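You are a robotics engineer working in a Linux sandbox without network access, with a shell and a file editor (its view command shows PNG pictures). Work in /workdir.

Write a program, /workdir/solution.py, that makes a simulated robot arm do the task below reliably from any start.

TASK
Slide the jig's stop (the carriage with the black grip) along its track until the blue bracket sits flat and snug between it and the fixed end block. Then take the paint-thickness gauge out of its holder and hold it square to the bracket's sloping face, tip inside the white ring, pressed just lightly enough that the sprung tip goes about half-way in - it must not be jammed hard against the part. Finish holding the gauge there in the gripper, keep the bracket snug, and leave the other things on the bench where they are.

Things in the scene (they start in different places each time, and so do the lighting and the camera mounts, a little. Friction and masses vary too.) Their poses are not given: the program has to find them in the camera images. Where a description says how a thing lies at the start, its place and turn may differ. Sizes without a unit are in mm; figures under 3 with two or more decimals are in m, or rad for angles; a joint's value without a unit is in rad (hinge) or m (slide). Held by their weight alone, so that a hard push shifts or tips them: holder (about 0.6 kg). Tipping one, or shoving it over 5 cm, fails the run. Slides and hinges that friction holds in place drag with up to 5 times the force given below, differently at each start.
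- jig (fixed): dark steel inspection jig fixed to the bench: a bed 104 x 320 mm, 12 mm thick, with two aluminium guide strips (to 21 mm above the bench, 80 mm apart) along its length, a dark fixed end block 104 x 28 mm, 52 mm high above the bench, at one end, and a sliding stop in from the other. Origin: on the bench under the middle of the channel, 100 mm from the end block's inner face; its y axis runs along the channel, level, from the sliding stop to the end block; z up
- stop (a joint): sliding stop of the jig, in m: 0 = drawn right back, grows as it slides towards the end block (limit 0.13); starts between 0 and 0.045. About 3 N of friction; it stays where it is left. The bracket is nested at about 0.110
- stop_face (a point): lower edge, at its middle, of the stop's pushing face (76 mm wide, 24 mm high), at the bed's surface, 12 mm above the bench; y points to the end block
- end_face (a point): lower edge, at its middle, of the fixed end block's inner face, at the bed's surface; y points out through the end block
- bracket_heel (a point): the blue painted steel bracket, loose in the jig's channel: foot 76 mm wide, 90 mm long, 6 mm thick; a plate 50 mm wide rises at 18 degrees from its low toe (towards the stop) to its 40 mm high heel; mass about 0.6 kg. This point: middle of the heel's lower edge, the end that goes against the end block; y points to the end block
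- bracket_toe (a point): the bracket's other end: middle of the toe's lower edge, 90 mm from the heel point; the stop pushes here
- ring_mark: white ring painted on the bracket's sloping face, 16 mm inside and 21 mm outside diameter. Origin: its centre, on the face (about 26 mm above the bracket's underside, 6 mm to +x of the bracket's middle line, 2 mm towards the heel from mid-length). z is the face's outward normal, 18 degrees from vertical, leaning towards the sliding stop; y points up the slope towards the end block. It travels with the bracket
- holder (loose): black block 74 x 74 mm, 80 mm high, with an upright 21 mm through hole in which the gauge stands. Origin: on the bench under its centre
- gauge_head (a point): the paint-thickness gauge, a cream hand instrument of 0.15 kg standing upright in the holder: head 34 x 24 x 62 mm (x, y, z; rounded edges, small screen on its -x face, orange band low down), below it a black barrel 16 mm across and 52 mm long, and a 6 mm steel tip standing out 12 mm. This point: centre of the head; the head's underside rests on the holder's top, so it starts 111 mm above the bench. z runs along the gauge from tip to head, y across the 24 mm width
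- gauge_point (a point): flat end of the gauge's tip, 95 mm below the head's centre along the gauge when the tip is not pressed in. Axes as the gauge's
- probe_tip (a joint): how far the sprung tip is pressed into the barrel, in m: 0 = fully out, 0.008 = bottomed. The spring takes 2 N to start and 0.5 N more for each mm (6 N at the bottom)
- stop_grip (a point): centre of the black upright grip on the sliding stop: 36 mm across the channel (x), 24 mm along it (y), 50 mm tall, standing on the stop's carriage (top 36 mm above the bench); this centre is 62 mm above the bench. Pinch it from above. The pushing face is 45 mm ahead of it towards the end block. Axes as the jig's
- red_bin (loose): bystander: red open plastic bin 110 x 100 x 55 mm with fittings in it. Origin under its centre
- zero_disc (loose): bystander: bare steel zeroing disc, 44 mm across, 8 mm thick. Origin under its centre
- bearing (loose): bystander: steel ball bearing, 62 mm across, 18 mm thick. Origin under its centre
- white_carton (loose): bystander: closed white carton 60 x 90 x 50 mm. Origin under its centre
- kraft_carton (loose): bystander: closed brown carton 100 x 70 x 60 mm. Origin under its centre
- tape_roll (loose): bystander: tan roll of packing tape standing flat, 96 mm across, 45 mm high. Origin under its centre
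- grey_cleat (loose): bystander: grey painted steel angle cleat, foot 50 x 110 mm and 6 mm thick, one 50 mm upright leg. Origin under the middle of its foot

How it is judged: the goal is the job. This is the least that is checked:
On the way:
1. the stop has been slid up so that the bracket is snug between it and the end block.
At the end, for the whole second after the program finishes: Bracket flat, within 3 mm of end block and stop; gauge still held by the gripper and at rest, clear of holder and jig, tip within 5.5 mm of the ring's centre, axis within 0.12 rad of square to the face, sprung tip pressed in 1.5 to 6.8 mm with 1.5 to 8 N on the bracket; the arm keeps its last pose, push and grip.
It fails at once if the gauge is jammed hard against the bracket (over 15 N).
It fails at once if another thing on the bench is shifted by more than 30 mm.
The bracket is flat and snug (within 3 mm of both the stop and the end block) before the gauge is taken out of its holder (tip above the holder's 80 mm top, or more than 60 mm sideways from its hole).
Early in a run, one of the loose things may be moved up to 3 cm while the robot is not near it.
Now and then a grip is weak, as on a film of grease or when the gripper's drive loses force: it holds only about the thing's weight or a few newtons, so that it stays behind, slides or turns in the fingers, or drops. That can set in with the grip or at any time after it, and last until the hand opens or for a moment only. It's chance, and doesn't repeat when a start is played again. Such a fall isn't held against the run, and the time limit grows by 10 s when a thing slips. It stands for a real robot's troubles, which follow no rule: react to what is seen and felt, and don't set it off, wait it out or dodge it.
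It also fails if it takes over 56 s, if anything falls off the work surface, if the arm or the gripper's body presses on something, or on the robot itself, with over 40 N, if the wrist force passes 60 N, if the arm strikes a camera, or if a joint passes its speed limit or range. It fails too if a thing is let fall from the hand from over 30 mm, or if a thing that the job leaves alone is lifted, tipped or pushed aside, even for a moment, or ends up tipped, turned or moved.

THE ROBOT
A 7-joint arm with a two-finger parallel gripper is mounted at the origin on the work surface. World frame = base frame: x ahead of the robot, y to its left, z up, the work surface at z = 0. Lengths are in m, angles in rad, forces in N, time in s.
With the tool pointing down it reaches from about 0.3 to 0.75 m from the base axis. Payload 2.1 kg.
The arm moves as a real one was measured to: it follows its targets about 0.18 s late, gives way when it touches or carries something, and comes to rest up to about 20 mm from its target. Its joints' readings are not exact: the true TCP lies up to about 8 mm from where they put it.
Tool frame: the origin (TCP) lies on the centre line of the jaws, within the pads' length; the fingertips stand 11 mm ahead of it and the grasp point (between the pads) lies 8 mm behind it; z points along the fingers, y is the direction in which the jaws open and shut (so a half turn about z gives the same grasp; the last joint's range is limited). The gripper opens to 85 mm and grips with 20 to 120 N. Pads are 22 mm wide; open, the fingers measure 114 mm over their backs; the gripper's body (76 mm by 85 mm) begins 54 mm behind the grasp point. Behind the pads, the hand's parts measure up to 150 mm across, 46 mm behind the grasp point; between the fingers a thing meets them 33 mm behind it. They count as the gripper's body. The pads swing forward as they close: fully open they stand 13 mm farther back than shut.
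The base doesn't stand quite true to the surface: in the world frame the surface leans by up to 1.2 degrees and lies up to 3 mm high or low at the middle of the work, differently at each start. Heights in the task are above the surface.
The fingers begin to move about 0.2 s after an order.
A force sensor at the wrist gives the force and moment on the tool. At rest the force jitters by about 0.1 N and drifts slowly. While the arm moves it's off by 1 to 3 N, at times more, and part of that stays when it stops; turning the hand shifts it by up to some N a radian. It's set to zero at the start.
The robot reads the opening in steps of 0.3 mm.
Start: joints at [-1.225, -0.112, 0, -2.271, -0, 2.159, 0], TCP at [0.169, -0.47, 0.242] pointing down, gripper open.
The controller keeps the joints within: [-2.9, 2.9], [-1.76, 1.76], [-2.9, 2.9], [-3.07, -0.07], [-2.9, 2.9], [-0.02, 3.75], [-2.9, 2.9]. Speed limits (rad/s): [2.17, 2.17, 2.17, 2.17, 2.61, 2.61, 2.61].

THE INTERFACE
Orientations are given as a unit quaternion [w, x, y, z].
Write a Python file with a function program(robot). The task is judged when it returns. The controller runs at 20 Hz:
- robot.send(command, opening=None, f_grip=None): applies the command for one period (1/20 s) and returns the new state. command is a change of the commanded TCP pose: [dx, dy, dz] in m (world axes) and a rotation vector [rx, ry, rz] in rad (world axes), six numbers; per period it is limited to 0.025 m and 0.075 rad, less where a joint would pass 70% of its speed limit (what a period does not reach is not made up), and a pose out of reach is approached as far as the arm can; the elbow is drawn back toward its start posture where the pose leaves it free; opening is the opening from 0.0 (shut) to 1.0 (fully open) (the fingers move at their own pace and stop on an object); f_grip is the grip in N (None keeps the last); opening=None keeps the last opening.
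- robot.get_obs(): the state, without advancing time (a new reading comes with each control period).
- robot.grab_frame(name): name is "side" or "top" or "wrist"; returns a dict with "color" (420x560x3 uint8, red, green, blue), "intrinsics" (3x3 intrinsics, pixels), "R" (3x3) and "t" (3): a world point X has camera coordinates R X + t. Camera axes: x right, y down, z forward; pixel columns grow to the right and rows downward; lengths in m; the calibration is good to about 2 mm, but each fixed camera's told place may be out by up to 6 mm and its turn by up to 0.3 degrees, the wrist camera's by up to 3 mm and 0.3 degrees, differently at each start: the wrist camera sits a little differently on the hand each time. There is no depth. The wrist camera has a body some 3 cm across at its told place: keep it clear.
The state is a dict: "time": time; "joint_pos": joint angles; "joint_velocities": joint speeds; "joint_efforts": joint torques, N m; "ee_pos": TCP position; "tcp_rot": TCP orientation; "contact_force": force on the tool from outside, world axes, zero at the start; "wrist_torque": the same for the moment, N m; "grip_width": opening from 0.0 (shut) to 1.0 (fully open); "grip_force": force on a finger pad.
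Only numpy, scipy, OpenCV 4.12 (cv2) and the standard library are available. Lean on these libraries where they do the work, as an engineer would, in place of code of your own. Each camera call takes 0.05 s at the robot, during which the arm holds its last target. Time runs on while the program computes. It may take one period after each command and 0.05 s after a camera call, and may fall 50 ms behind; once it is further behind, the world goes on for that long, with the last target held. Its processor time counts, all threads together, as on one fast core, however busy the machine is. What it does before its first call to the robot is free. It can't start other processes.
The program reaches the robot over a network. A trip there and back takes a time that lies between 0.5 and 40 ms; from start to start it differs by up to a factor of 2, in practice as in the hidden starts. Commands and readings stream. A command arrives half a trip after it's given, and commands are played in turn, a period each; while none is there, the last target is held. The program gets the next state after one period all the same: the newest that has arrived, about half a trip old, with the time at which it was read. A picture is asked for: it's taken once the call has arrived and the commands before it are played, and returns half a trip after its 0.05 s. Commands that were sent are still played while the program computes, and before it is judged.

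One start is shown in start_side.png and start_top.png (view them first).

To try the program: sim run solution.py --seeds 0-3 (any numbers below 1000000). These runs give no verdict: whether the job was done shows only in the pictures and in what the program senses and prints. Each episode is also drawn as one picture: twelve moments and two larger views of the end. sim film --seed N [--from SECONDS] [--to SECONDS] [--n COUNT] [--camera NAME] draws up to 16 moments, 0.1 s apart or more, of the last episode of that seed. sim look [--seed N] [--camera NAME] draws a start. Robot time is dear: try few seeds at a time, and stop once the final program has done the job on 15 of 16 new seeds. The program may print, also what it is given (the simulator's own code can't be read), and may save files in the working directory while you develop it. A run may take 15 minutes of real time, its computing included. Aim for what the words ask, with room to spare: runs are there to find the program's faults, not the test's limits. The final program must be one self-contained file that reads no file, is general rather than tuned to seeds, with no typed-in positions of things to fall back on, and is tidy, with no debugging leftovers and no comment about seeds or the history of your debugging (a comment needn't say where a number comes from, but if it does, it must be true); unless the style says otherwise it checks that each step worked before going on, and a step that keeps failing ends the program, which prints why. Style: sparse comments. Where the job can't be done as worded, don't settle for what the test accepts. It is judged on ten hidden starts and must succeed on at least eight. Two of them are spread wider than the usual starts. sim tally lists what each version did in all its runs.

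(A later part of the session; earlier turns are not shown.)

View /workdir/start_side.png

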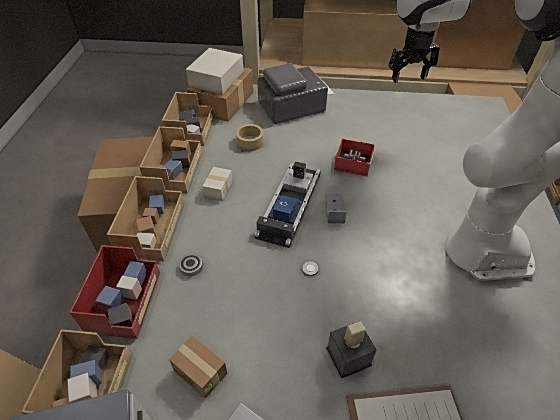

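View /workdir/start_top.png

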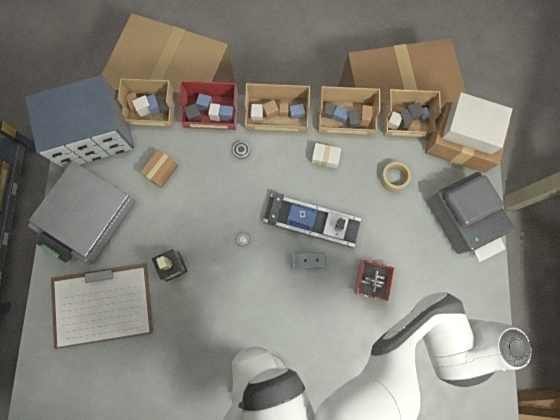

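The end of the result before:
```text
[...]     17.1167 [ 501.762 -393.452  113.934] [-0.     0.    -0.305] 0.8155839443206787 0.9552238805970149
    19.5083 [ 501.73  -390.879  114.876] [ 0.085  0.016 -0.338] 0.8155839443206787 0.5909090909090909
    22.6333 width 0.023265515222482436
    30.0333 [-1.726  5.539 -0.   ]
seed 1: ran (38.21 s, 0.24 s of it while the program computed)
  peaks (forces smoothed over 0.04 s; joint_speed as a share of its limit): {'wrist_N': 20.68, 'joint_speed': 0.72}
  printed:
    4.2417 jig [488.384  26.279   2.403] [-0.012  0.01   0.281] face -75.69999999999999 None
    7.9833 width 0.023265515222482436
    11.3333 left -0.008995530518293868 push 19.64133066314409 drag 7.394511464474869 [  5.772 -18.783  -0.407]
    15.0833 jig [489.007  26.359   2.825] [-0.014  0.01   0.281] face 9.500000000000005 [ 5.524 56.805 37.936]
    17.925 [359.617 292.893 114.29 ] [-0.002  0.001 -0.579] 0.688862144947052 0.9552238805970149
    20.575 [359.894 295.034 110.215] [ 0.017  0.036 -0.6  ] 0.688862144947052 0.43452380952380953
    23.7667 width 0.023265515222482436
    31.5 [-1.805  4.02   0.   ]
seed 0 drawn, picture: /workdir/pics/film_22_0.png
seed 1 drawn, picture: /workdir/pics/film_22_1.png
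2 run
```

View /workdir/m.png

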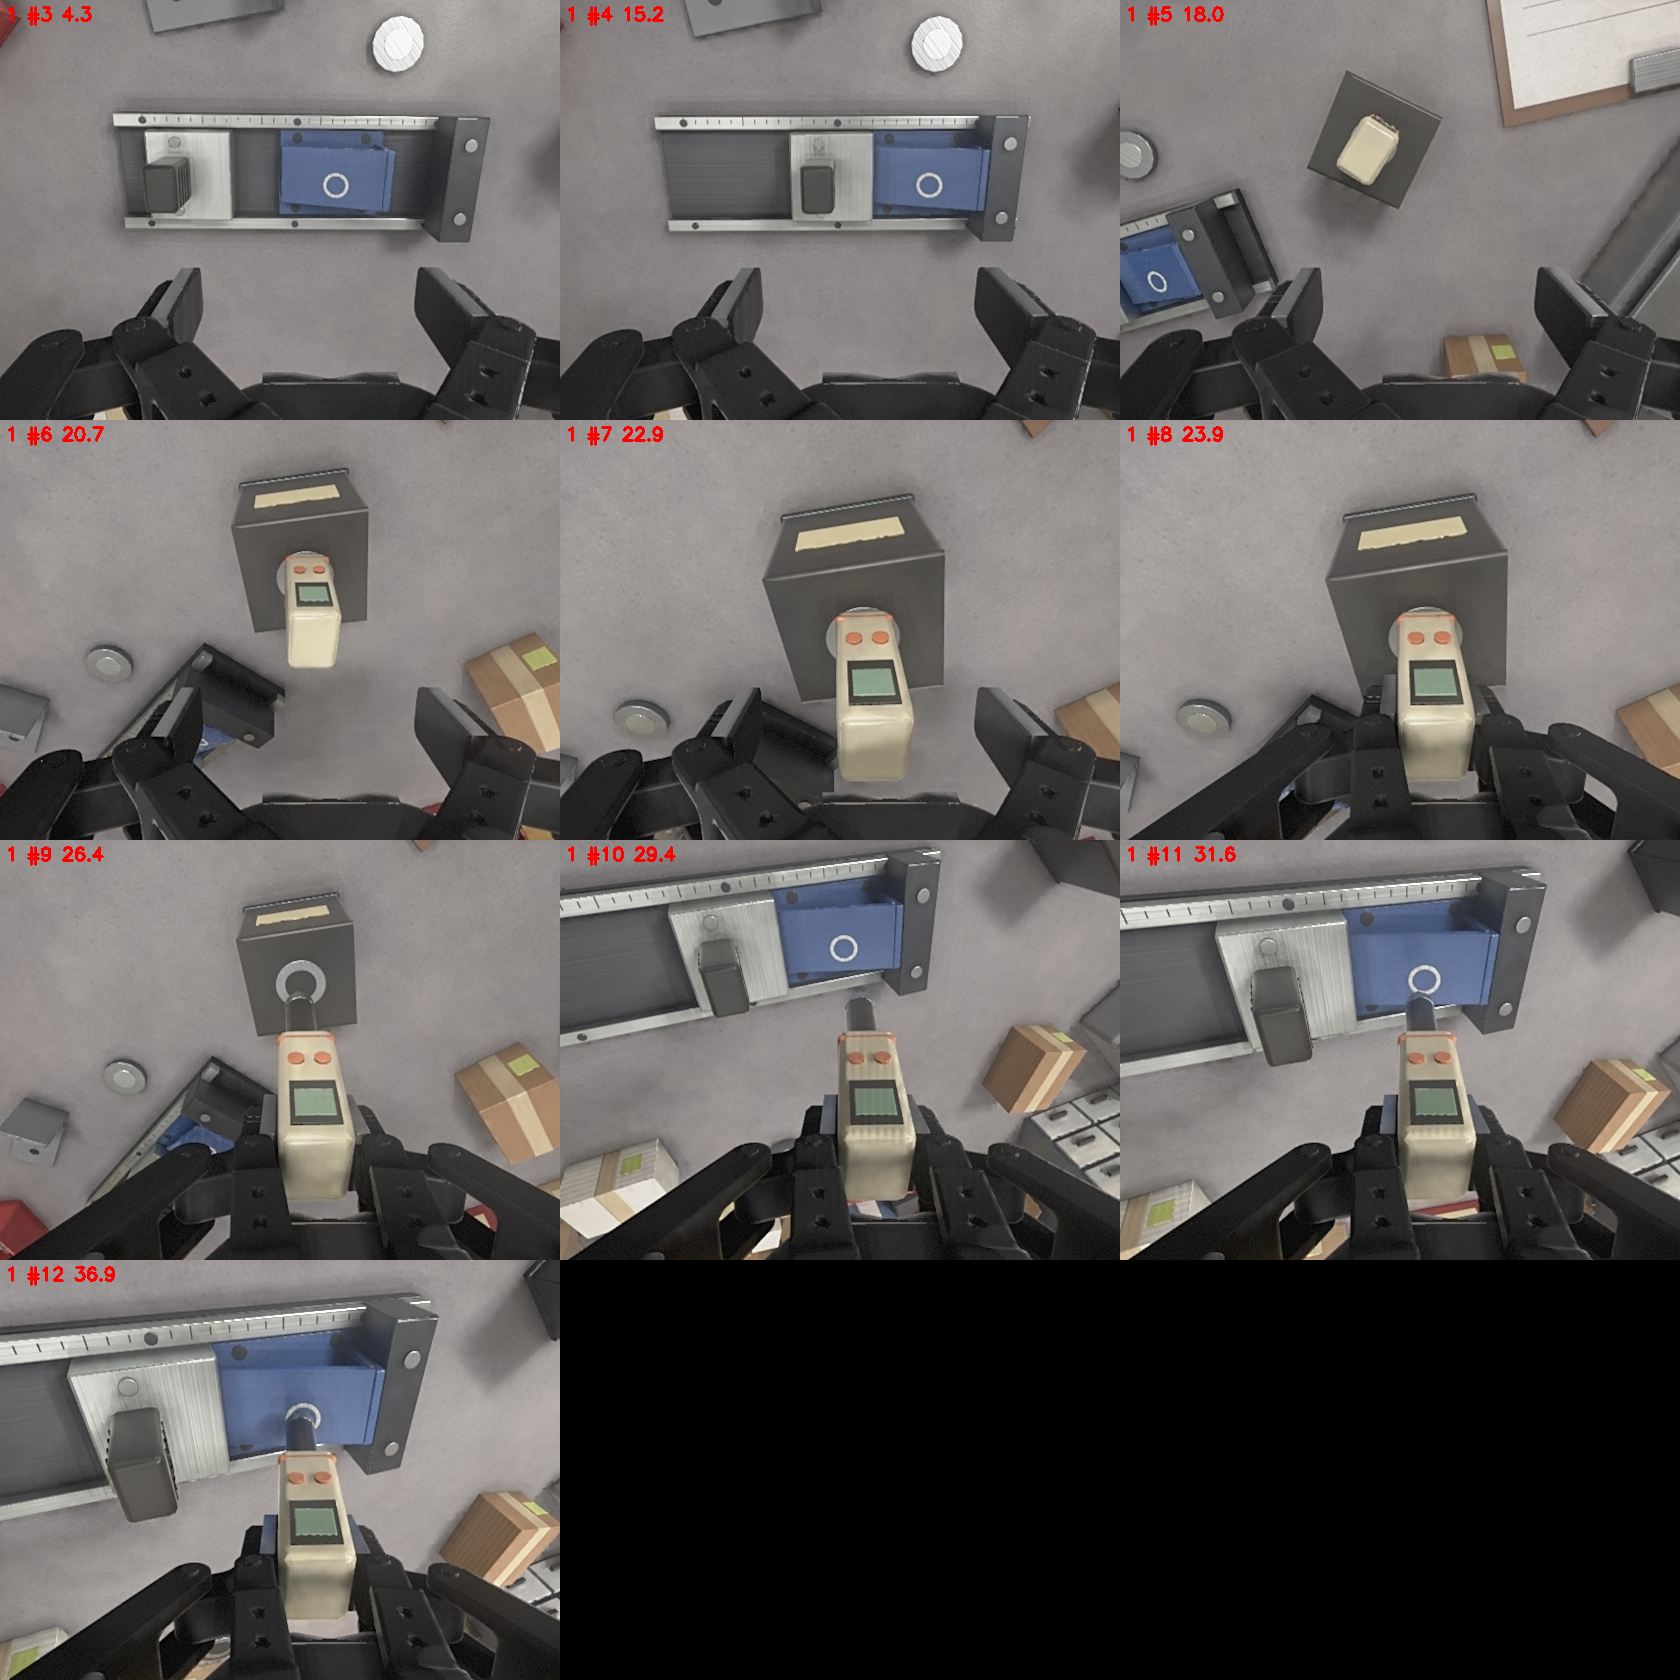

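```bash
cd /workdir; cat > tr.py <<'E'
import sys,pickle,numpy as np
from scipy.spatial.transform import Rotation as Ro
np.set_printoptions(precision=1,suppress=True,linewidth=200,floatmode='fixed')
L,P=pickle.load(open(f'd/run_{int(sys.argv[1]):03d}.pkl','rb'))
c=np.cumsum([l[0][:3] for l in L],0)+L[0][2]['ee_pos']
for i,(d,op,o) in list(enumerate(L))[::int(sys.argv[4])]:
    if float(sys.argv[2])<o['time']<float(sys.argv[3]):
        R=Ro.from_quat(o['tcp_rot'],scalar_first=True)
        print('%.2f'%o['time'],o['ee_pos']*1e3,(c[i]-o['ee_pos'])*1e3,(R*Ro.from_rotvec([np.pi,0,0])).as_rotvec(True),o['contact_force'],'%.1f %.0f %.3f'%(o['grip_width']*85,o['grip_force'],abs(o['joint_velocities']).max()))
E
python3 tr.py 1 4 15.3 3; python3 tr.py 1 18 31.5 4;python3 tr.py 1 31.5 40 2;  python3 tr.py 0 31.5 40 2
python3 - <<'E'
import pickle,cv2,numpy as np
r=[pickle.load(open(f'd/run_00{s}.pkl','rb'))[1][i][1]['color'][130:380,260:380] for s,i in((0,10),(0,12),(1,12))]
cv2.imwrite('m.png',cv2.resize(np.hstack(r),None,fx=5,fy=5,interpolation=cv2.INTER_CUBIC)[...,::-1])
E
```

View /workdir/m.png

View /workdir/pics/film_22_0.png

```text
4.09 [507.9  12.5 199.6] [-7.0 -4.6 10.1] [ 0.2  0.2 16.8] [ 0.1  1.2 -0.4] 85.1 0 0.094
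4.24 [507.8  11.7 201.8] [-8.0 -4.2  7.8] [ 0.2  0.1 16.7] [ 0.2  0.9 -0.2] 85.1 0 0.092
4.48 [507.9  10.8 203.2] [ -7.0 -12.5  -2.2] [ 0.1  0.0 16.7] [-0.0  1.0 -0.1] 85.1 0 0.043
4.63 [506.0   6.8 201.3] [ -1.5 -31.1 -20.2] [-0.1  0.3 16.5] [0.9 1.7 0.5] 78.3 0 0.121
4.78 [502.8  -9.3 193.5] [  6.6 -43.3 -37.2] [-0.7  0.7 15.6] [-0.1  1.2  0.8] 57.5 0 0.252
4.93 [504.8 -33.9 174.4] [  9.6 -44.5 -40.9] [-1.1  0.6 15.0] [-0.3  1.1  0.5] 55.3 0 0.397
5.08 [507.9 -61.9 147.5] [ 10.5 -32.1 -28.3] [-1.2  0.7 14.8] [-0.0  0.9 -0.0] 55.3 0 0.435
5.23 [508.4 -84.2 123.0] [ 13.6 -11.9 -11.6] [-1.1  1.1 14.8] [ 0.2  0.7 -1.2] 55.3 0 0.331
5.38 [511.3 -92.6 110.4] [ 12.7  -2.8 -14.3] [-0.9  1.2 14.9] [ 0.0 -0.1 -0.5] 55.3 0 0.178
5.53 [515.0 -92.6 102.3] [ 10.3  -2.2 -24.5] [-0.8  1.0 15.0] [0.7 0.9 0.8] 55.3 0 0.198
5.68 [517.3 -91.4  88.6] [  9.3  -2.6 -24.1] [-0.8  0.7 15.3] [0.3 1.1 0.2] 55.3 0 0.267
5.83 [518.0 -90.1  71.3] [ 10.5  -3.1 -10.5] [-0.7  0.7 15.6] [ 0.2  0.9 -0.4] 55.3 0 0.246
5.98 [518.8 -89.0  59.7] [11.6 -3.8  1.2] [-0.5  0.9 15.7] [-0.8  0.5 -0.8] 55.3 0 0.128
6.13 [521.4 -88.5  57.5] [10.3 -4.4  6.2] [-0.5  0.9 15.8] [ 0.3  1.0 -0.4] 55.3 0 0.048
6.28 [524.9 -88.5  59.6] [ 6.7 -4.6  6.6] [-0.7  0.5 16.0] [-0.1  1.0 -0.1] 55.3 0 0.039
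6.43 [527.2 -88.9  61.1] [ 2.9 -4.3  6.7] [-0.8  0.3 16.1] [0.1 1.2 0.1] 55.3 0 0.021
6.58 [527.5 -89.6  61.4] [ 0.3 -3.5  7.5] [-0.9  0.3 16.2] [ 0.1  1.0 -0.1] 55.3 0 0.023
6.73 [527.4 -90.3  61.3] [-1.9 -2.3  8.6] [-0.9  0.3 16.3] [0.1 0.8 0.1] 55.3 0 0.020
6.88 [527.3 -90.7  61.3] [-4.0 -1.2  9.6] [-1.0  0.3 16.3] [ 0.3  1.1 -0.1] 55.3 0 0.017
7.03 [527.5 -90.9  61.8] [-6.5 -0.2 10.2] [-1.0  0.3 16.3] [ 0.5  1.0 -0.1] 55.3 0 0.015
7.18 [527.8 -90.9  62.7] [-9.2  0.8  9.9] [-1.1  0.3 16.3] [ 0.0  0.9 -0.1] 55.3 0 0.019
7.33 [527.1 -90.8  63.7] [-10.8   1.6   9.2] [-1.1  0.4 16.3] [0.1 0.8 0.2] 55.3 0 0.033
7.48 [525.3 -90.6  64.3] [-9.1  1.4  8.5] [-1.1  0.6 16.4] [-0.1  0.8  0.2] 55.3 0 0.031
7.63 [524.0 -90.5  64.6] [-7.7  1.3  8.3] [-1.1  0.6 16.4] [ 0.0  0.9 -0.0] 48.2 0 0.015
7.78 [522.4 -85.0  66.1] [-6.1 -4.2  6.8] [-0.8  0.9 16.5] [-1.8  6.0  2.1] 26.0 3 0.106
7.93 [521.9 -83.7  66.4] [-5.7 -5.5  6.5] [-0.8  0.9 16.5] [ 2.4  3.5 -2.0] 23.3 62 0.002
8.08 [521.9 -83.7  66.4] [-7.3  1.3  6.2] [-0.8  0.9 16.5] [ 2.4  3.6 -2.0] 23.3 62 0.002
8.23 [521.9 -83.5  66.4] [-9.8 11.3  5.8] [-0.8  0.9 16.6] [ 2.0 -0.0 -0.9] 23.3 63 0.025
8.38 [521.9 -83.3  66.3] [-12.4  21.2   5.6] [-0.9  0.9 16.6] [ 3.2 -4.7 -0.8] 23.3 63 0.040
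8.53 [521.3 -80.9  66.3] [-14.5  29.0   5.3] [-0.9  1.0 16.7] [ 2.7 -5.6 -0.3] 23.3 63 0.067
8.68 [519.1 -72.8  66.3] [-15.1  31.0   5.1] [-0.9  1.0 16.7] [ 2.5 -5.6 -0.5] 23.3 63 0.124
8.83 [516.3 -62.1  66.4] [-15.0  30.5   4.9] [-0.9  1.0 16.7] [ 2.5 -5.6 -0.1] 23.3 63 0.134
8.98 [513.5 -51.7  66.4] [-15.1  30.2   4.7] [-1.0  1.0 16.7] [ 2.5 -5.3 -0.3] 23.3 63 0.126
9.13 [510.9 -42.0  66.4] [-15.3  30.5   4.5] [-1.0  1.0 16.7] [ 2.6 -5.4  0.3] 23.3 63 0.123
9.28 [508.6 -33.4  66.4] [-15.7  31.7   4.5] [-1.0  0.9 16.7] [ 3.2 -6.1 -0.0] 23.3 63 0.108
9.43 [506.2 -24.4  66.4] [-15.3  30.0   4.3] [-1.0  0.9 16.6] [ 2.9 -6.4  0.1] 23.3 63 0.120
9.58 [503.8 -15.3  66.5] [-14.1  25.7   4.2] [-1.0  0.9 16.7] [ 2.7 -5.5  0.5] 23.3 63 0.105
9.73 [502.0  -8.6  66.5] [-13.0  21.9   4.2] [-1.0  0.9 16.7] [ 3.1 -5.6  0.3] 23.3 63 0.066
9.88 [500.9  -4.8  66.5] [-12.6  21.0   4.2] [-1.0  0.9 16.7] [ 2.8 -5.9 -0.0] 23.3 63 0.039
10.03 [500.3  -2.3  66.5] [-12.7  21.4   4.1] [-1.0  0.9 16.7] [ 2.9 -6.1 -0.0] 23.3 63 0.033
10.18 [499.6   0.3  66.5] [-12.7  21.7   4.1] [-1.0  0.9 16.7] [ 3.1 -6.0  0.6] 23.3 63 0.039
10.33 [499.0   2.5  66.5] [-12.8  22.5   4.1] [-1.0  0.9 16.6] [ 2.4 -7.2  2.3] 23.3 63 0.026
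10.48 [499.0   2.6  66.5] [-13.5  25.3   4.2] [-1.0  0.9 16.6] [ 3.9 -9.6 -0.2] 23.3 63 0.004
10.63 [499.0   2.6  66.5] [-14.2  28.1   4.1] [-1.0  0.9 16.6] [  4.3 -11.2  -0.4] 23.3 63 0.009
10.78 [499.0   2.7  66.5] [-15.0  31.0   3.9] [-1.0  0.8 16.6] [  4.6 -12.6  -0.4] 23.3 62 0.024
10.93 [499.0   2.8  66.5] [-15.7  33.8   3.8] [-1.1  0.8 16.6] [  5.0 -14.3  -0.4] 23.3 62 0.028
11.08 [499.0   2.8  66.5] [-16.4  36.7   3.6] [-1.1  0.8 16.5] [  5.3 -15.6  -0.2] 23.3 62 0.026
11.23 [499.0   2.9  66.6] [-17.2  39.5   3.5] [-1.2  0.8 16.5] [  5.7 -17.2  -0.3] 23.3 62 0.027
11.38 [499.0   3.0  66.6] [-18.6  41.4   3.0] [-1.2  0.7 16.5] [  6.2 -18.6  -0.3] 23.3 62 0.025
11.53 [498.9   3.0  66.6] [-16.7  29.7   2.4] [-1.3  0.7 16.5] [  6.6 -18.4   0.1] 23.3 62 0.019
11.68 [499.0   2.7  66.6] [-13.1  13.2   1.9] [-1.3  0.6 16.5] [  6.3 -11.7   0.4] 23.3 62 0.002
11.83 [499.0   2.4  66.6] [-12.5   7.0   1.1] [-1.2  0.6 16.3] [ 6.1 -5.2 -0.4] 23.3 62 0.031
11.98 [499.0   2.3  66.6] [-12.5   7.0   1.1] [-1.0  0.6 16.3] [ 6.5 -3.3 -2.0] 23.3 62 0.024
12.13 [497.6   2.7  65.6] [-11.1   6.6   2.0] [-1.0  0.8 16.3] [0.8 0.3 0.4] 30.1 0 0.074
12.28 [491.6   5.9  62.0] [-5.2  3.4  5.7] [-0.8  1.3 16.6] [-0.2  1.0 -0.0] 52.3 0 0.046
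12.43 [490.0   7.4  61.0] [-3.6  1.9  6.7] [-0.8  1.5 16.7] [0.0 0.7 0.2] 55.3 0 0.002
12.58 [490.0   7.4  61.0] [-2.1  1.1 12.8] [-0.8  1.5 16.7] [0.1 0.8 0.2] 55.3 0 0.003
12.73 [490.6   7.5  62.0] [-1.4  0.3 32.5] [-0.8  1.4 16.7] [-0.2  0.6 -0.1] 55.3 0 0.052
12.88 [492.8   7.3  71.5] [-2.5 -0.2 44.4] [-0.9  0.9 16.7] [ 0.6  0.8 -1.0] 55.3 0 0.251
13.03 [492.9   6.6  92.2] [-0.9 -0.3 33.5] [-1.0  0.7 16.6] [-0.1  0.8  0.5] 55.3 0 0.371
13.18 [493.6   5.7 113.2] [ 0.7  5.3 31.9] [-1.2  0.3 16.5] [0.1 1.1 0.9] 55.3 0 0.248
13.33 [494.0   6.2 127.8] [ 3.2 13.4 46.1] [-1.2  0.3 16.4] [ 0.4  0.6 -0.6] 69.2 0 0.323
13.48 [496.7  10.9 148.2] [ 3.4 16.8 52.8] [-1.0  0.6 16.5] [-0.3  0.2 -0.6] 84.9 0 0.498
13.63 [500.8  19.1 177.1] [ 1.2 13.0 37.6] [-0.8  0.6 16.9] [0.6 0.6 0.1] 85.1 0 0.496
13.78 [503.6  26.1 202.1] [-0.2  7.3 14.0] [-0.6  0.2 17.2] [0.3 0.8 1.2] 85.1 0 0.253
13.93 [504.6  28.7 211.4] [-0.5  4.7  1.4] [-0.6  0.0 17.1] [-0.1  1.1  0.6] 85.1 0 0.039
14.08 [504.3  28.9 211.3] [ 0.3  4.2 -3.0] [-0.6  0.1 16.9] [0.1 1.0 0.1] 85.1 0 0.035
14.23 [503.8  28.8 209.0] [ 1.6  3.9 -4.6] [-0.6  0.4 16.5] [0.2 0.9 0.5] 85.1 0 0.050
14.38 [502.7  28.8 204.5] [ 3.9  3.7 -2.6] [-0.5  0.9 16.2] [-0.1  0.8  0.1] 85.1 0 0.063
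14.53 [501.6  28.8 200.5] [6.5 3.5 1.1] [-0.5  1.3 16.0] [ 0.1  1.1 -0.3] 85.1 0 0.043
14.68 [501.1  28.7 198.5] [9.1 3.3 4.2] [-0.5  1.5 15.9] [ 0.2  1.0 -0.2] 85.1 0 0.010
14.83 [501.8  28.8 199.1] [10.5  3.0  5.3] [-0.5  1.5 15.9] [ 0.2  1.1 -0.1] 85.1 0 0.022
14.98 [503.7  28.9 200.8] [10.1  2.6  4.8] [-0.5  1.2 15.9] [0.2 0.8 0.2] 85.1 0 0.027
15.22 [506.6  29.1 202.9] [7.4 3.6 3.1] [-0.5  0.7 15.9] [ 0.2  0.7 -0.1] 85.1 0 0.021
18.23 [406.8 324.5 210.1] [-4.4 -0.3  5.3] [-0.1  0.1 -0.5] [0.2 0.6 0.1] 85.1 0 0.021
18.43 [405.7 325.1 209.7] [-13.6  -8.5  -2.9] [-0.1  0.1 -1.2] [0.6 0.8 0.5] 85.1 0 0.377
18.62 [401.7 321.4 202.0] [-23.8 -15.7  -7.4] [-1.7 -3.2 -7.4] [0.8 0.3 0.2] 85.1 0 1.331
18.82 [386.9 311.8 188.8] [-23.0 -16.7  -5.4] [ -4.4  -9.3 -16.6] [0.5 0.6 0.4] 85.1 0 1.702
19.02 [368.3 300.5 177.4] [-12.3 -12.4   0.1] [ -6.5 -15.3 -25.4] [-0.6  0.8 -0.1] 85.1 0 1.372
19.23 [356.9 291.9 170.7] [ 0.6 -5.6  7.2] [ -7.4 -18.7 -30.8] [-0.3  0.4 -0.1] 85.1 0 0.465
19.43 [356.3 289.2 170.9] [ 5.3 -2.0  8.3] [ -7.2 -19.5 -32.4] [ 0.3  0.4 -0.0] 85.1 0 0.080
19.62 [360.1 288.3 172.6] [4.2 0.3 6.8] [ -6.8 -20.0 -32.9] [-0.1  0.4  0.1] 85.1 0 0.060
19.82 [363.2 287.6 173.5] [1.5 3.1 5.2] [ -6.5 -20.5 -33.0] [0.3 0.1 0.1] 85.1 0 0.071
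20.02 [363.4 289.0 174.3] [0.6 3.7 3.3] [ -6.4 -21.0 -32.9] [-0.0  0.4 -0.1] 85.1 0 0.083
20.23 [362.4 291.3 174.8] [0.9 2.2 1.1] [ -6.3 -21.5 -32.7] [-0.0  0.7  0.2] 85.1 0 0.060
20.43 [362.0 292.4 175.1] [ 1.3  0.7 -1.0] [ -6.2 -21.8 -32.7] [ 0.2  0.7 -0.3] 85.1 0 0.048
20.73 [362.1 291.2 174.3] [ 1.3  1.4 -3.0] [ -6.3 -21.6 -32.8] [0.0 0.1 0.3] 85.1 0 0.045
20.93 [362.1 290.5 172.4] [  1.4   2.8 -20.2] [ -6.4 -21.5 -32.8] [0.0 0.2 0.6] 85.1 0 0.053
21.12 [362.4 290.8 159.3] [  1.3   3.6 -34.7] [ -6.1 -21.3 -33.1] [0.0 0.8 1.0] 85.1 0 0.280
21.32 [362.1 291.0 131.7] [  1.7   4.2 -23.4] [ -5.7 -20.3 -33.7] [ 0.0  0.3 -0.2] 85.1 0 0.361
21.52 [360.5 290.3 108.2] [ 3.7  6.3 -1.0] [ -5.8 -19.0 -34.1] [ 0.1  0.5 -0.7] 85.1 0 0.174
21.73 [359.3 290.3 103.2] [6.4 8.2 9.3] [ -5.9 -18.6 -34.1] [0.1 0.2 0.1] 85.1 0 0.069
21.93 [360.9 294.2 105.7] [ 6.5  5.3 12.1] [ -5.6 -18.8 -34.0] [-0.2  0.3  0.0] 85.1 0 0.064
22.12 [363.5 297.6 108.7] [ 4.2  0.5 12.6] [ -5.2 -19.1 -34.0] [ 0.3  0.6 -0.1] 85.1 0 0.049
22.32 [365.1 298.2 111.1] [ 1.5 -3.0 12.1] [ -4.9 -19.3 -34.1] [0.2 0.5 0.1] 85.1 0 0.047
22.52 [365.9 297.1 113.3] [-1.1 -4.7 10.4] [ -5.0 -19.5 -34.2] [0.1 0.4 0.5] 85.1 0 0.054
22.73 [365.6 295.3 114.5] [-2.8 -4.8  8.4] [ -5.5 -19.6 -34.3] [0.3 0.5 0.3] 85.1 0 0.046
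23.02 [364.9 294.2 114.5] [-3.0 -4.2  7.8] [ -5.8 -19.7 -34.2] [0.2 0.9 0.3] 85.1 0 0.018
23.22 [364.9 294.1 114.5] [-3.0 -4.1  7.9] [ -5.8 -19.7 -34.2] [0.3 0.7 0.3] 78.3 0 0.027
23.42 [364.9 294.0 114.5] [-3.1 -4.0  7.9] [ -5.8 -19.7 -34.2] [0.3 0.8 0.4] 50.1 0 0.025
23.62 [365.0 294.0 114.9] [-3.2 -4.0  7.4] [ -5.8 -19.7 -34.2] [ 0.6  0.1 -0.6] 23.3 58 0.027
23.91 [364.6 293.6 114.7] [-3.0 -3.7  8.0] [ -5.9 -19.7 -34.2] [ 0.3  0.6 -0.3] 23.3 59 0.022
24.11 [364.6 293.6 114.8] [-3.7 -3.8 20.4] [ -5.9 -19.7 -34.2] [ 0.4  0.8 -1.4] 23.3 59 0.019
24.31 [363.7 292.6 119.5] [-3.1 -2.7 40.3] [ -6.1 -19.7 -34.8] [ 0.5  0.2 -2.4] 23.3 59 0.167
24.51 [362.8 292.5 140.7] [-2.3 -2.5 47.9] [ -5.9 -19.7 -35.2] [ 1.7  1.0 -2.6] 23.3 58 0.343
24.71 [363.0 291.6 171.9] [-2.7 -1.4 40.7] [ -5.8 -20.0 -35.2] [ 0.3  1.3 -1.3] 23.3 59 0.371
24.91 [361.8 290.3 198.6] [-1.5  0.7 24.3] [ -5.8 -20.2 -35.0] [ 0.2  0.4 -1.3] 23.3 59 0.238
25.11 [361.4 290.6 211.8] [-0.6  2.2  9.6] [ -5.6 -20.1 -34.7] [ 0.4  0.6 -0.6] 23.3 59 0.089
25.31 [360.9 291.0 212.2] [0.6 3.3 5.9] [ -5.6 -19.8 -34.4] [ 0.5  0.8 -1.3] 23.3 59 0.055
25.51 [360.5 291.0 211.9] [2.0 4.7 3.4] [ -5.6 -19.5 -34.1] [ 0.3  0.8 -1.5] 23.3 59 0.034
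25.71 [360.0 290.8 210.3] [3.8 6.3 2.7] [ -5.8 -19.3 -34.0] [ 0.6  0.6 -1.6] 23.3 59 0.029
25.91 [359.5 290.4 207.4] [5.8 8.3 4.7] [ -6.1 -19.1 -34.0] [ 0.1  0.8 -1.8] 23.3 59 0.038
26.11 [360.3 291.4 206.2] [6.7 8.9 6.4] [ -6.2 -19.0 -33.9] [ 0.3  0.3 -1.7] 23.3 59 0.029
26.31 [361.6 292.8 206.8] [6.4 8.2 6.7] [ -6.1 -19.0 -33.9] [ 0.4  0.4 -1.8] 23.3 59 0.020
26.60 [362.6 294.1 207.8] [10.5 -1.9  5.8] [ -5.9 -19.1 -34.0] [ 0.0  0.5 -1.9] 23.3 59 0.016
26.80 [369.3 293.6 208.2] [ 22.5 -36.2   5.4] [ -4.9 -18.9 -32.6] [-1.2  1.6 -0.7] 23.3 59 0.516
27.00 [394.4 270.1 203.4] [ 24.5 -64.0  10.3] [ -1.8 -18.3 -26.7] [-0.2  2.7 -1.2] 23.3 59 1.346
27.20 [427.0 215.1 203.0] [ 21.2 -65.4  11.2] [  2.8 -18.4 -18.4] [ 1.0  0.0 -1.2] 23.3 59 1.863
27.40 [448.7 161.4 205.9] [ 25.8 -63.0   8.7] [  7.1 -18.5 -10.6] [ 0.4  0.0 -1.2] 23.3 59 1.854
27.60 [463.5 121.6 207.1] [ 29.8 -59.1   7.6] [ 11.2 -18.3  -3.0] [ 0.9  0.7 -1.1] 23.3 59 1.791
27.80 [476.0  87.1 205.1] [ 26.4 -38.0  10.3] [ 15.1 -18.6   3.4] [-0.2 -1.2 -1.5] 23.3 59 1.237
28.00 [484.3  70.3 205.2] [ 24.5 -28.5  11.8] [ 16.9 -19.2   5.9] [ 0.3 -0.5 -1.6] 23.3 59 0.410
28.20 [488.8  68.8 208.4] [ 24.5 -34.1   9.5] [ 17.9 -19.5   6.9] [ 0.2  1.1 -1.7] 23.3 59 0.294
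28.40 [492.4  63.9 211.0] [ 23.0 -36.4   5.8] [ 18.8 -19.9   7.4] [ 0.3  0.3 -1.5] 23.3 59 0.306
28.60 [494.3  58.2 211.5] [ 21.5 -36.6   3.1] [ 19.6 -20.0   7.8] [ 0.2  0.2 -1.5] 23.3 59 0.271
28.80 [494.9  54.5 210.3] [ 20.5 -35.8   2.2] [ 20.1 -20.0   8.3] [ 0.2  0.8 -1.4] 23.3 59 0.193
29.00 [494.9  50.5 207.5] [ 19.8 -32.5   4.1] [ 19.9 -19.8   8.7] [ 0.5  0.8 -1.4] 23.3 59 0.160
29.20 [494.4  48.7 206.2] [ 19.8 -29.4   5.9] [ 19.5 -19.6   9.1] [ 0.3  0.8 -1.7] 23.3 59 0.153
29.50 [494.0  50.6 206.6] [ 20.1 -30.2  -1.8] [ 19.1 -19.4   9.7] [ 0.1  0.9 -1.4] 23.3 59 0.069
29.70 [493.1  51.4 202.4] [ 21.0 -30.8 -22.4] [ 19.6 -19.2   9.9] [ 0.5  0.7 -1.0] 23.3 59 0.480
29.90 [491.7  52.0 184.0] [ 22.8 -31.4 -28.1] [ 20.6 -18.6  10.1] [ 0.4  0.3 -1.4] 23.3 59 0.876
30.10 [490.4  53.7 157.9] [ 25.3 -33.5 -10.0] [ 20.6 -18.5  10.3] [-0.0  1.0 -2.3] 23.3 59 0.818
30.30 [488.8  52.7 143.0] [ 29.7 -33.5   5.7] [ 19.4 -18.2  10.9] [-0.1  1.4 -2.1] 23.3 59 0.302
30.50 [493.5  49.6 142.8] [ 27.2 -30.1  10.7] [ 18.8 -18.7  11.3] [ 0.5  0.9 -1.8] 23.3 59 0.144
30.70 [498.1  48.9 147.7] [ 21.6 -27.9   8.6] [ 18.6 -19.5  11.7] [ 0.0  0.8 -1.6] 23.3 59 0.257
30.90 [498.4  48.6 150.1] [ 18.5 -25.6   6.6] [ 18.6 -19.6  11.9] [ 0.2  0.5 -1.5] 23.3 59 0.261
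31.10 [496.3  50.4 151.0] [ 18.4 -25.8   5.0] [ 19.1 -19.3  12.2] [ 0.3  0.6 -1.8] 23.3 59 0.240
31.30 [494.4  52.5 151.9] [ 19.4 -27.6   3.0] [ 19.7 -19.1  12.3] [ 0.1  0.5 -1.4] 23.3 59 0.219
31.70 [492.2  52.4 150.1] [ 21.9 -28.4   2.7] [ 20.1 -19.0  12.2] [-0.3  0.5 -1.5] 23.3 59 0.119
31.80 [492.0  52.1 149.3] [ 22.7 -28.3   3.4] [ 20.0 -18.9  12.2] [-0.2  0.6 -1.6] 23.3 59 0.140
31.90 [491.9  52.1 148.7] [ 23.4 -28.4   4.1] [ 19.9 -18.9  12.2] [-0.3  0.6 -1.7] 23.3 59 0.195
32.00 [492.0  52.0 148.5] [ 21.1 -25.1   5.4] [ 19.9 -18.9  12.2] [-0.2  0.7 -1.6] 23.3 59 0.209
32.10 [492.1  52.4 148.6] [ 21.3 -25.0   4.9] [ 19.8 -18.9  12.2] [-0.0  0.5 -1.8] 23.3 59 0.240
32.20 [492.2  53.8 149.3] [ 21.1 -25.9   3.8] [ 19.8 -19.0  12.4] [-0.2  0.5 -1.6] 23.3 59 0.222
32.30 [492.3  55.2 149.7] [ 20.7 -26.8   2.7] [ 19.8 -19.0  12.3] [-0.0  0.5 -1.3] 23.3 59 0.205
32.40 [492.3  56.0 149.6] [ 20.3 -27.5   1.9] [ 19.8 -19.1  12.2] [-0.0  0.7 -1.5] 23.3 59 0.197
32.50 [492.2  56.4 149.1] [ 19.9 -27.8   1.3] [ 19.9 -19.1  12.1] [-0.2  0.7 -1.3] 23.3 59 0.188
32.60 [492.0  56.5 148.2] [ 19.7 -27.8   1.0] [ 19.8 -19.1  12.0] [-0.2  0.5 -1.5] 23.3 59 0.182
32.70 [491.7  56.4 147.1] [ 19.6 -27.6   1.0] [ 19.8 -19.1  12.0] [-0.2  0.5 -1.2] 23.3 59 0.178
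32.80 [491.3  56.4 146.0] [ 19.6 -27.4   1.2] [ 19.8 -19.0  12.1] [-0.2  0.8 -1.3] 23.3 59 0.173
32.90 [491.0  56.4 144.8] [ 19.7 -27.1   1.6] [ 19.8 -19.0  12.1] [ 0.1  0.7 -1.3] 23.3 59 0.171
33.00 [490.6  56.5 143.7] [ 19.9 -26.9   1.9] [ 19.8 -19.0  12.1] [-0.2  0.6 -1.2] 23.3 59 0.165
33.10 [490.3  56.8 142.8] [ 20.1 -26.7   2.2] [ 19.8 -19.0  12.1] [-0.3  0.5 -1.5] 23.3 59 0.164
33.20 [490.0  57.1 142.0] [ 20.4 -26.7   2.4] [ 19.8 -19.0  12.2] [-0.1  0.5 -1.2] 23.3 59 0.158
33.30 [489.8  57.4 141.2] [ 20.6 -26.7   2.5] [ 19.8 -19.0  12.2] [ 0.1  0.5 -1.2] 23.3 59 0.156
33.40 [489.6  57.8 140.6] [ 20.9 -26.8   2.6] [ 19.8 -19.0  12.2] [-0.1  0.4 -1.6] 23.3 59 0.152
33.50 [489.4  58.1 139.9] [ 21.2 -26.8   2.6] [ 19.9 -19.0  12.2] [-0.2  0.6 -1.4] 23.3 59 0.148
33.60 [489.2  58.4 139.3] [ 21.6 -26.9   2.6] [ 19.9 -19.0  12.2] [-0.3  0.6 -1.5] 23.3 59 0.142
33.70 [489.0  58.7 138.6] [ 22.0 -27.0   2.6] [ 19.9 -19.0  12.2] [-0.1  0.7 -1.4] 23.3 59 0.139
33.80 [488.8  58.9 137.8] [ 22.4 -27.1   2.6] [ 19.9 -19.0  12.2] [ 0.0  0.6 -1.5] 23.3 59 0.136
33.90 [488.5  59.2 137.1] [ 22.9 -27.1   2.6] [ 19.9 -19.0  12.2] [-0.1  0.6 -1.5] 23.3 59 0.132
34.00 [488.2  59.4 136.3] [ 23.5 -27.2   2.7] [ 20.0 -18.9  12.2] [ 0.1  0.3 -1.5] 23.3 59 0.129
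34.10 [488.1  59.7 135.5] [ 24.1 -27.3   2.8] [ 20.0 -18.9  12.2] [-0.0  0.5 -1.6] 23.3 59 0.124
34.20 [488.1  59.9 134.8] [ 24.5 -27.4   2.7] [ 20.0 -18.9  12.2] [-0.0  0.5 -1.6] 23.3 59 0.123
34.30 [488.4  60.2 134.1] [ 24.6 -27.5   2.7] [ 20.0 -18.9  12.2] [-0.1  0.4 -1.3] 23.3 59 0.118
34.40 [488.7  60.5 133.5] [ 24.5 -27.6   2.5] [ 20.0 -18.9  12.2] [-0.1  0.4 -1.5] 23.3 59 0.117
34.50 [489.0  60.8 132.8] [ 24.4 -27.8   2.4] [ 20.0 -18.9  12.2] [ 0.1  0.4 -1.3] 23.3 59 0.112
34.60 [489.1  61.1 132.0] [ 24.2 -28.0   2.4] [ 20.0 -18.9  12.2] [ 0.0  0.5 -1.2] 23.3 59 0.111
34.70 [489.2  61.4 131.2] [ 24.1 -28.2   2.4] [ 20.1 -18.9  12.2] [-0.1  0.4 -1.3] 23.3 59 0.107
34.80 [489.2  61.7 130.4] [ 24.1 -28.4   2.4] [ 20.1 -18.9  12.2] [ 0.1  0.3 -1.4] 23.3 59 0.104
34.90 [489.0  62.0 129.6] [ 24.1 -28.7   2.4] [ 20.1 -18.9  12.2] [ 0.2  0.3 -1.5] 23.3 59 0.100
35.00 [488.8  62.3 128.9] [ 24.3 -29.0   2.3] [ 20.2 -18.9  12.2] [-0.0 -0.3  0.2] 23.3 59 0.095
35.10 [489.2  62.3 129.0] [ 23.8 -29.0   1.4] [ 20.2 -19.0  12.2] [ 0.1  0.3 -0.5] 23.3 59 0.094
35.20 [489.3  62.3 128.9] [ 23.6 -28.9   0.3] [ 20.3 -19.0  12.2] [ 0.0  0.1 -0.1] 23.3 59 0.090
35.30 [489.4  62.4 128.9] [ 23.3 -28.9  -1.0] [ 20.3 -19.1  12.2] [-0.1 -0.1  0.6] 23.3 59 0.087
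35.40 [489.5  62.4 128.8] [ 23.1 -28.9  -0.9] [ 20.3 -19.2  12.2] [-0.2 -0.1  0.7] 23.3 59 0.089
35.50 [489.6  62.6 128.5] [ 23.0 -29.1  -0.5] [ 20.3 -19.3  12.2] [-0.2 -0.4  1.0] 23.3 59 0.087
35.60 [489.6  62.8 128.2] [ 23.0 -29.3  -0.3] [ 20.3 -19.3  12.2] [-0.3 -0.3  1.0] 23.3 59 0.081
35.70 [489.6  62.8 128.1] [ 23.0 -29.3  -0.2] [ 20.2 -19.3  12.2] [-0.3 -0.2  1.1] 23.3 59 0.076
35.80 [489.7  62.8 128.2] [ 23.0 -29.3  -0.2] [ 20.2 -19.3  12.2] [-0.4 -0.1  1.1] 23.3 59 0.073
35.90 [489.7  62.8 128.2] [ 23.0 -29.3  -0.3] [ 20.2 -19.3  12.2] [-0.4 -0.0  1.1] 23.3 59 0.070
36.00 [489.7  62.8 128.2] [ 23.0 -29.3  -0.3] [ 20.2 -19.3  12.2] [-0.3 -0.2  1.1] 23.3 59 0.067
36.10 [489.7  62.8 128.2] [ 23.0 -29.3  -0.3] [ 20.2 -19.3  12.2] [-0.4 -0.1  1.1] 23.3 59 0.066
36.20 [489.7  62.8 128.2] [ 23.0 -29.3  -0.3] [ 20.2 -19.3  12.2] [-0.5 -0.1  1.1] 23.3 59 0.063
36.30 [489.7  62.8 128.2] [ 23.0 -29.3  -0.3] [ 20.2 -19.3  12.2] [-0.5 -0.0  1.1] 23.3 59 0.061
36.40 [489.7  62.8 128.3] [ 22.9 -29.3  -0.3] [ 20.2 -19.3  12.2] [-0.4 -0.2  1.1] 23.3 59 0.059
36.50 [489.7  62.8 128.3] [ 22.9 -29.3  -0.3] [ 20.2 -19.3  12.2] [-0.4 -0.1  1.0] 23.3 59 0.055
36.60 [489.7  62.8 128.3] [ 22.9 -29.3  -0.4] [ 20.2 -19.3  12.2] [-0.4 -0.1  1.1] 23.3 59 0.053
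36.70 [489.7  62.8 128.3] [ 22.9 -29.3  -0.4] [ 20.2 -19.3  12.2] [-0.5 -0.1  1.1] 23.3 59 0.052
36.80 [489.7  62.8 128.3] [ 22.9 -29.3  -0.4] [ 20.2 -19.3  12.2] [-0.4 -0.1  1.1] 23.3 59 0.051
31.52 [577.6 -73.9 146.5] [-0.2 -0.4  5.9] [ 14.3 -24.2 -19.0] [-0.5 -0.1 -1.8] 23.3 58 0.051
31.62 [577.5 -74.1 146.3] [0.3 0.0 5.1] [ 14.1 -24.3 -19.0] [-0.7 -0.1 -1.6] 23.3 58 0.049
31.73 [577.3 -74.0 146.1] [0.9 0.3 4.1] [ 14.0 -24.4 -19.0] [-0.6 -0.1 -1.7] 23.3 58 0.038
31.82 [577.1 -73.9 145.8] [1.6 0.5 3.0] [ 13.9 -24.4 -19.0] [-0.4  0.1 -1.7] 23.3 58 0.027
31.93 [576.9 -73.5 145.5] [2.5 0.6 1.8] [ 13.9 -24.5 -19.2] [-0.5 -0.0 -1.9] 23.3 58 0.057
32.02 [576.9 -73.1 145.2] [3.2 0.5 0.5] [ 14.0 -24.5 -19.5] [-0.4  0.1 -1.5] 23.3 58 0.066
32.12 [576.8 -72.7 144.2] [ 4.1  0.4 -0.3] [ 14.1 -24.5 -19.7] [-0.5  0.0 -1.5] 23.3 58 0.082
32.23 [576.4 -72.5 142.5] [ 5.3  0.4 -0.3] [ 14.2 -24.5 -19.7] [-0.6  0.0 -1.7] 23.3 58 0.097
32.33 [575.9 -72.5 140.4] [6.7 0.7 0.5] [ 14.1 -24.4 -19.6] [-0.7 -0.2 -1.9] 23.3 58 0.102
32.42 [575.5 -72.3 138.3] [8.3 0.9 1.7] [ 14.1 -24.4 -19.4] [-0.6 -0.1 -1.9] 23.3 58 0.088
32.52 [575.6 -72.4 137.6] [9.4 1.3 1.9] [ 14.0 -24.5 -19.2] [-1.1 -0.5  0.1] 23.3 58 0.067
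32.62 [575.9 -72.4 137.9] [10.2  1.8  0.9] [ 13.9 -24.7 -19.0] [-1.2 -0.9  0.2] 23.3 58 0.052
32.73 [576.1 -72.2 138.0] [11.2  2.2 -0.2] [ 13.8 -24.7 -18.9] [-1.1 -0.9  0.4] 23.3 58 0.035
32.83 [576.6 -71.9 137.8] [11.8  2.4 -1.2] [ 13.8 -24.8 -18.8] [-1.3 -1.1  0.5] 23.3 58 0.026
32.92 [577.4 -71.5 137.3] [11.9  2.5 -2.2] [ 13.9 -24.8 -18.7] [-1.7 -1.1  0.8] 23.3 58 0.038
33.02 [578.6 -71.1 136.7] [11.4  2.5 -3.0] [ 13.9 -24.8 -18.7] [-1.6 -1.0  1.2] 23.3 58 0.044
33.12 [579.7 -70.7 135.9] [10.5  2.3 -3.0] [ 14.0 -24.8 -18.7] [-1.6 -0.9  1.5] 23.3 58 0.044
33.23 [580.7 -70.4 135.2] [ 9.4  2.0 -2.2] [ 14.0 -24.8 -18.8] [-1.3 -1.2  1.8] 23.3 58 0.037
33.33 [581.4 -70.3 134.7] [ 8.7  1.9 -1.8] [ 14.0 -24.8 -18.8] [-1.3 -1.3  2.0] 23.3 58 0.016
33.42 [581.9 -70.2 134.8] [ 8.3  1.8 -1.8] [ 14.0 -24.9 -18.8] [-1.5 -1.3  2.2] 23.3 59 0.006
33.52 [582.0 -70.2 134.9] [ 8.1  1.8 -2.0] [ 14.0 -24.9 -18.8] [-1.6 -1.2  2.1] 23.3 59 0.004
33.62 [582.1 -70.1 135.0] [ 8.0  1.8 -2.0] [ 14.0 -24.9 -18.8] [-1.6 -1.1  1.9] 23.3 59 0.006
33.73 [582.2 -70.1 135.1] [ 8.0  1.7 -2.1] [ 14.0 -24.9 -18.8] [-1.6 -1.3  2.0] 23.3 59 0.006
33.83 [582.3 -70.1 135.1] [ 7.9  1.7 -2.1] [ 14.0 -25.0 -18.8] [-1.4 -1.3  2.0] 23.3 59 0.009
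33.92 [582.3 -70.1 135.1] [ 7.9  1.7 -2.1] [ 14.0 -25.0 -18.8] [-1.6 -1.3  2.0] 23.3 59 0.012
34.02 [582.3 -70.1 135.1] [ 7.9  1.7 -2.1] [ 14.0 -25.0 -18.8] [-1.7 -1.4  1.9] 23.3 59 0.010
34.12 [582.3 -70.1 135.1] [ 7.9  1.7 -2.1] [ 14.0 -25.0 -18.8] [-1.6 -1.4  1.9] 23.3 59 0.011
34.23 [582.3 -70.1 135.1] [ 7.9  1.7 -2.1] [ 14.0 -25.0 -18.8] [-1.6 -1.5  1.9] 23.3 59 0.012
34.33 [582.3 -70.1 135.1] [ 7.9  1.7 -2.1] [ 14.0 -25.0 -18.8] [-1.6 -1.4  1.9] 23.3 59 0.009
34.42 [582.3 -70.1 135.1] [ 7.8  1.7 -2.1] [ 14.0 -25.0 -18.8] [-1.5 -1.5  1.9] 23.3 59 0.012
34.52 [582.4 -70.1 135.1] [ 7.8  1.7 -2.2] [ 14.0 -25.0 -18.8] [-1.6 -1.4  2.0] 23.3 59 0.010
```

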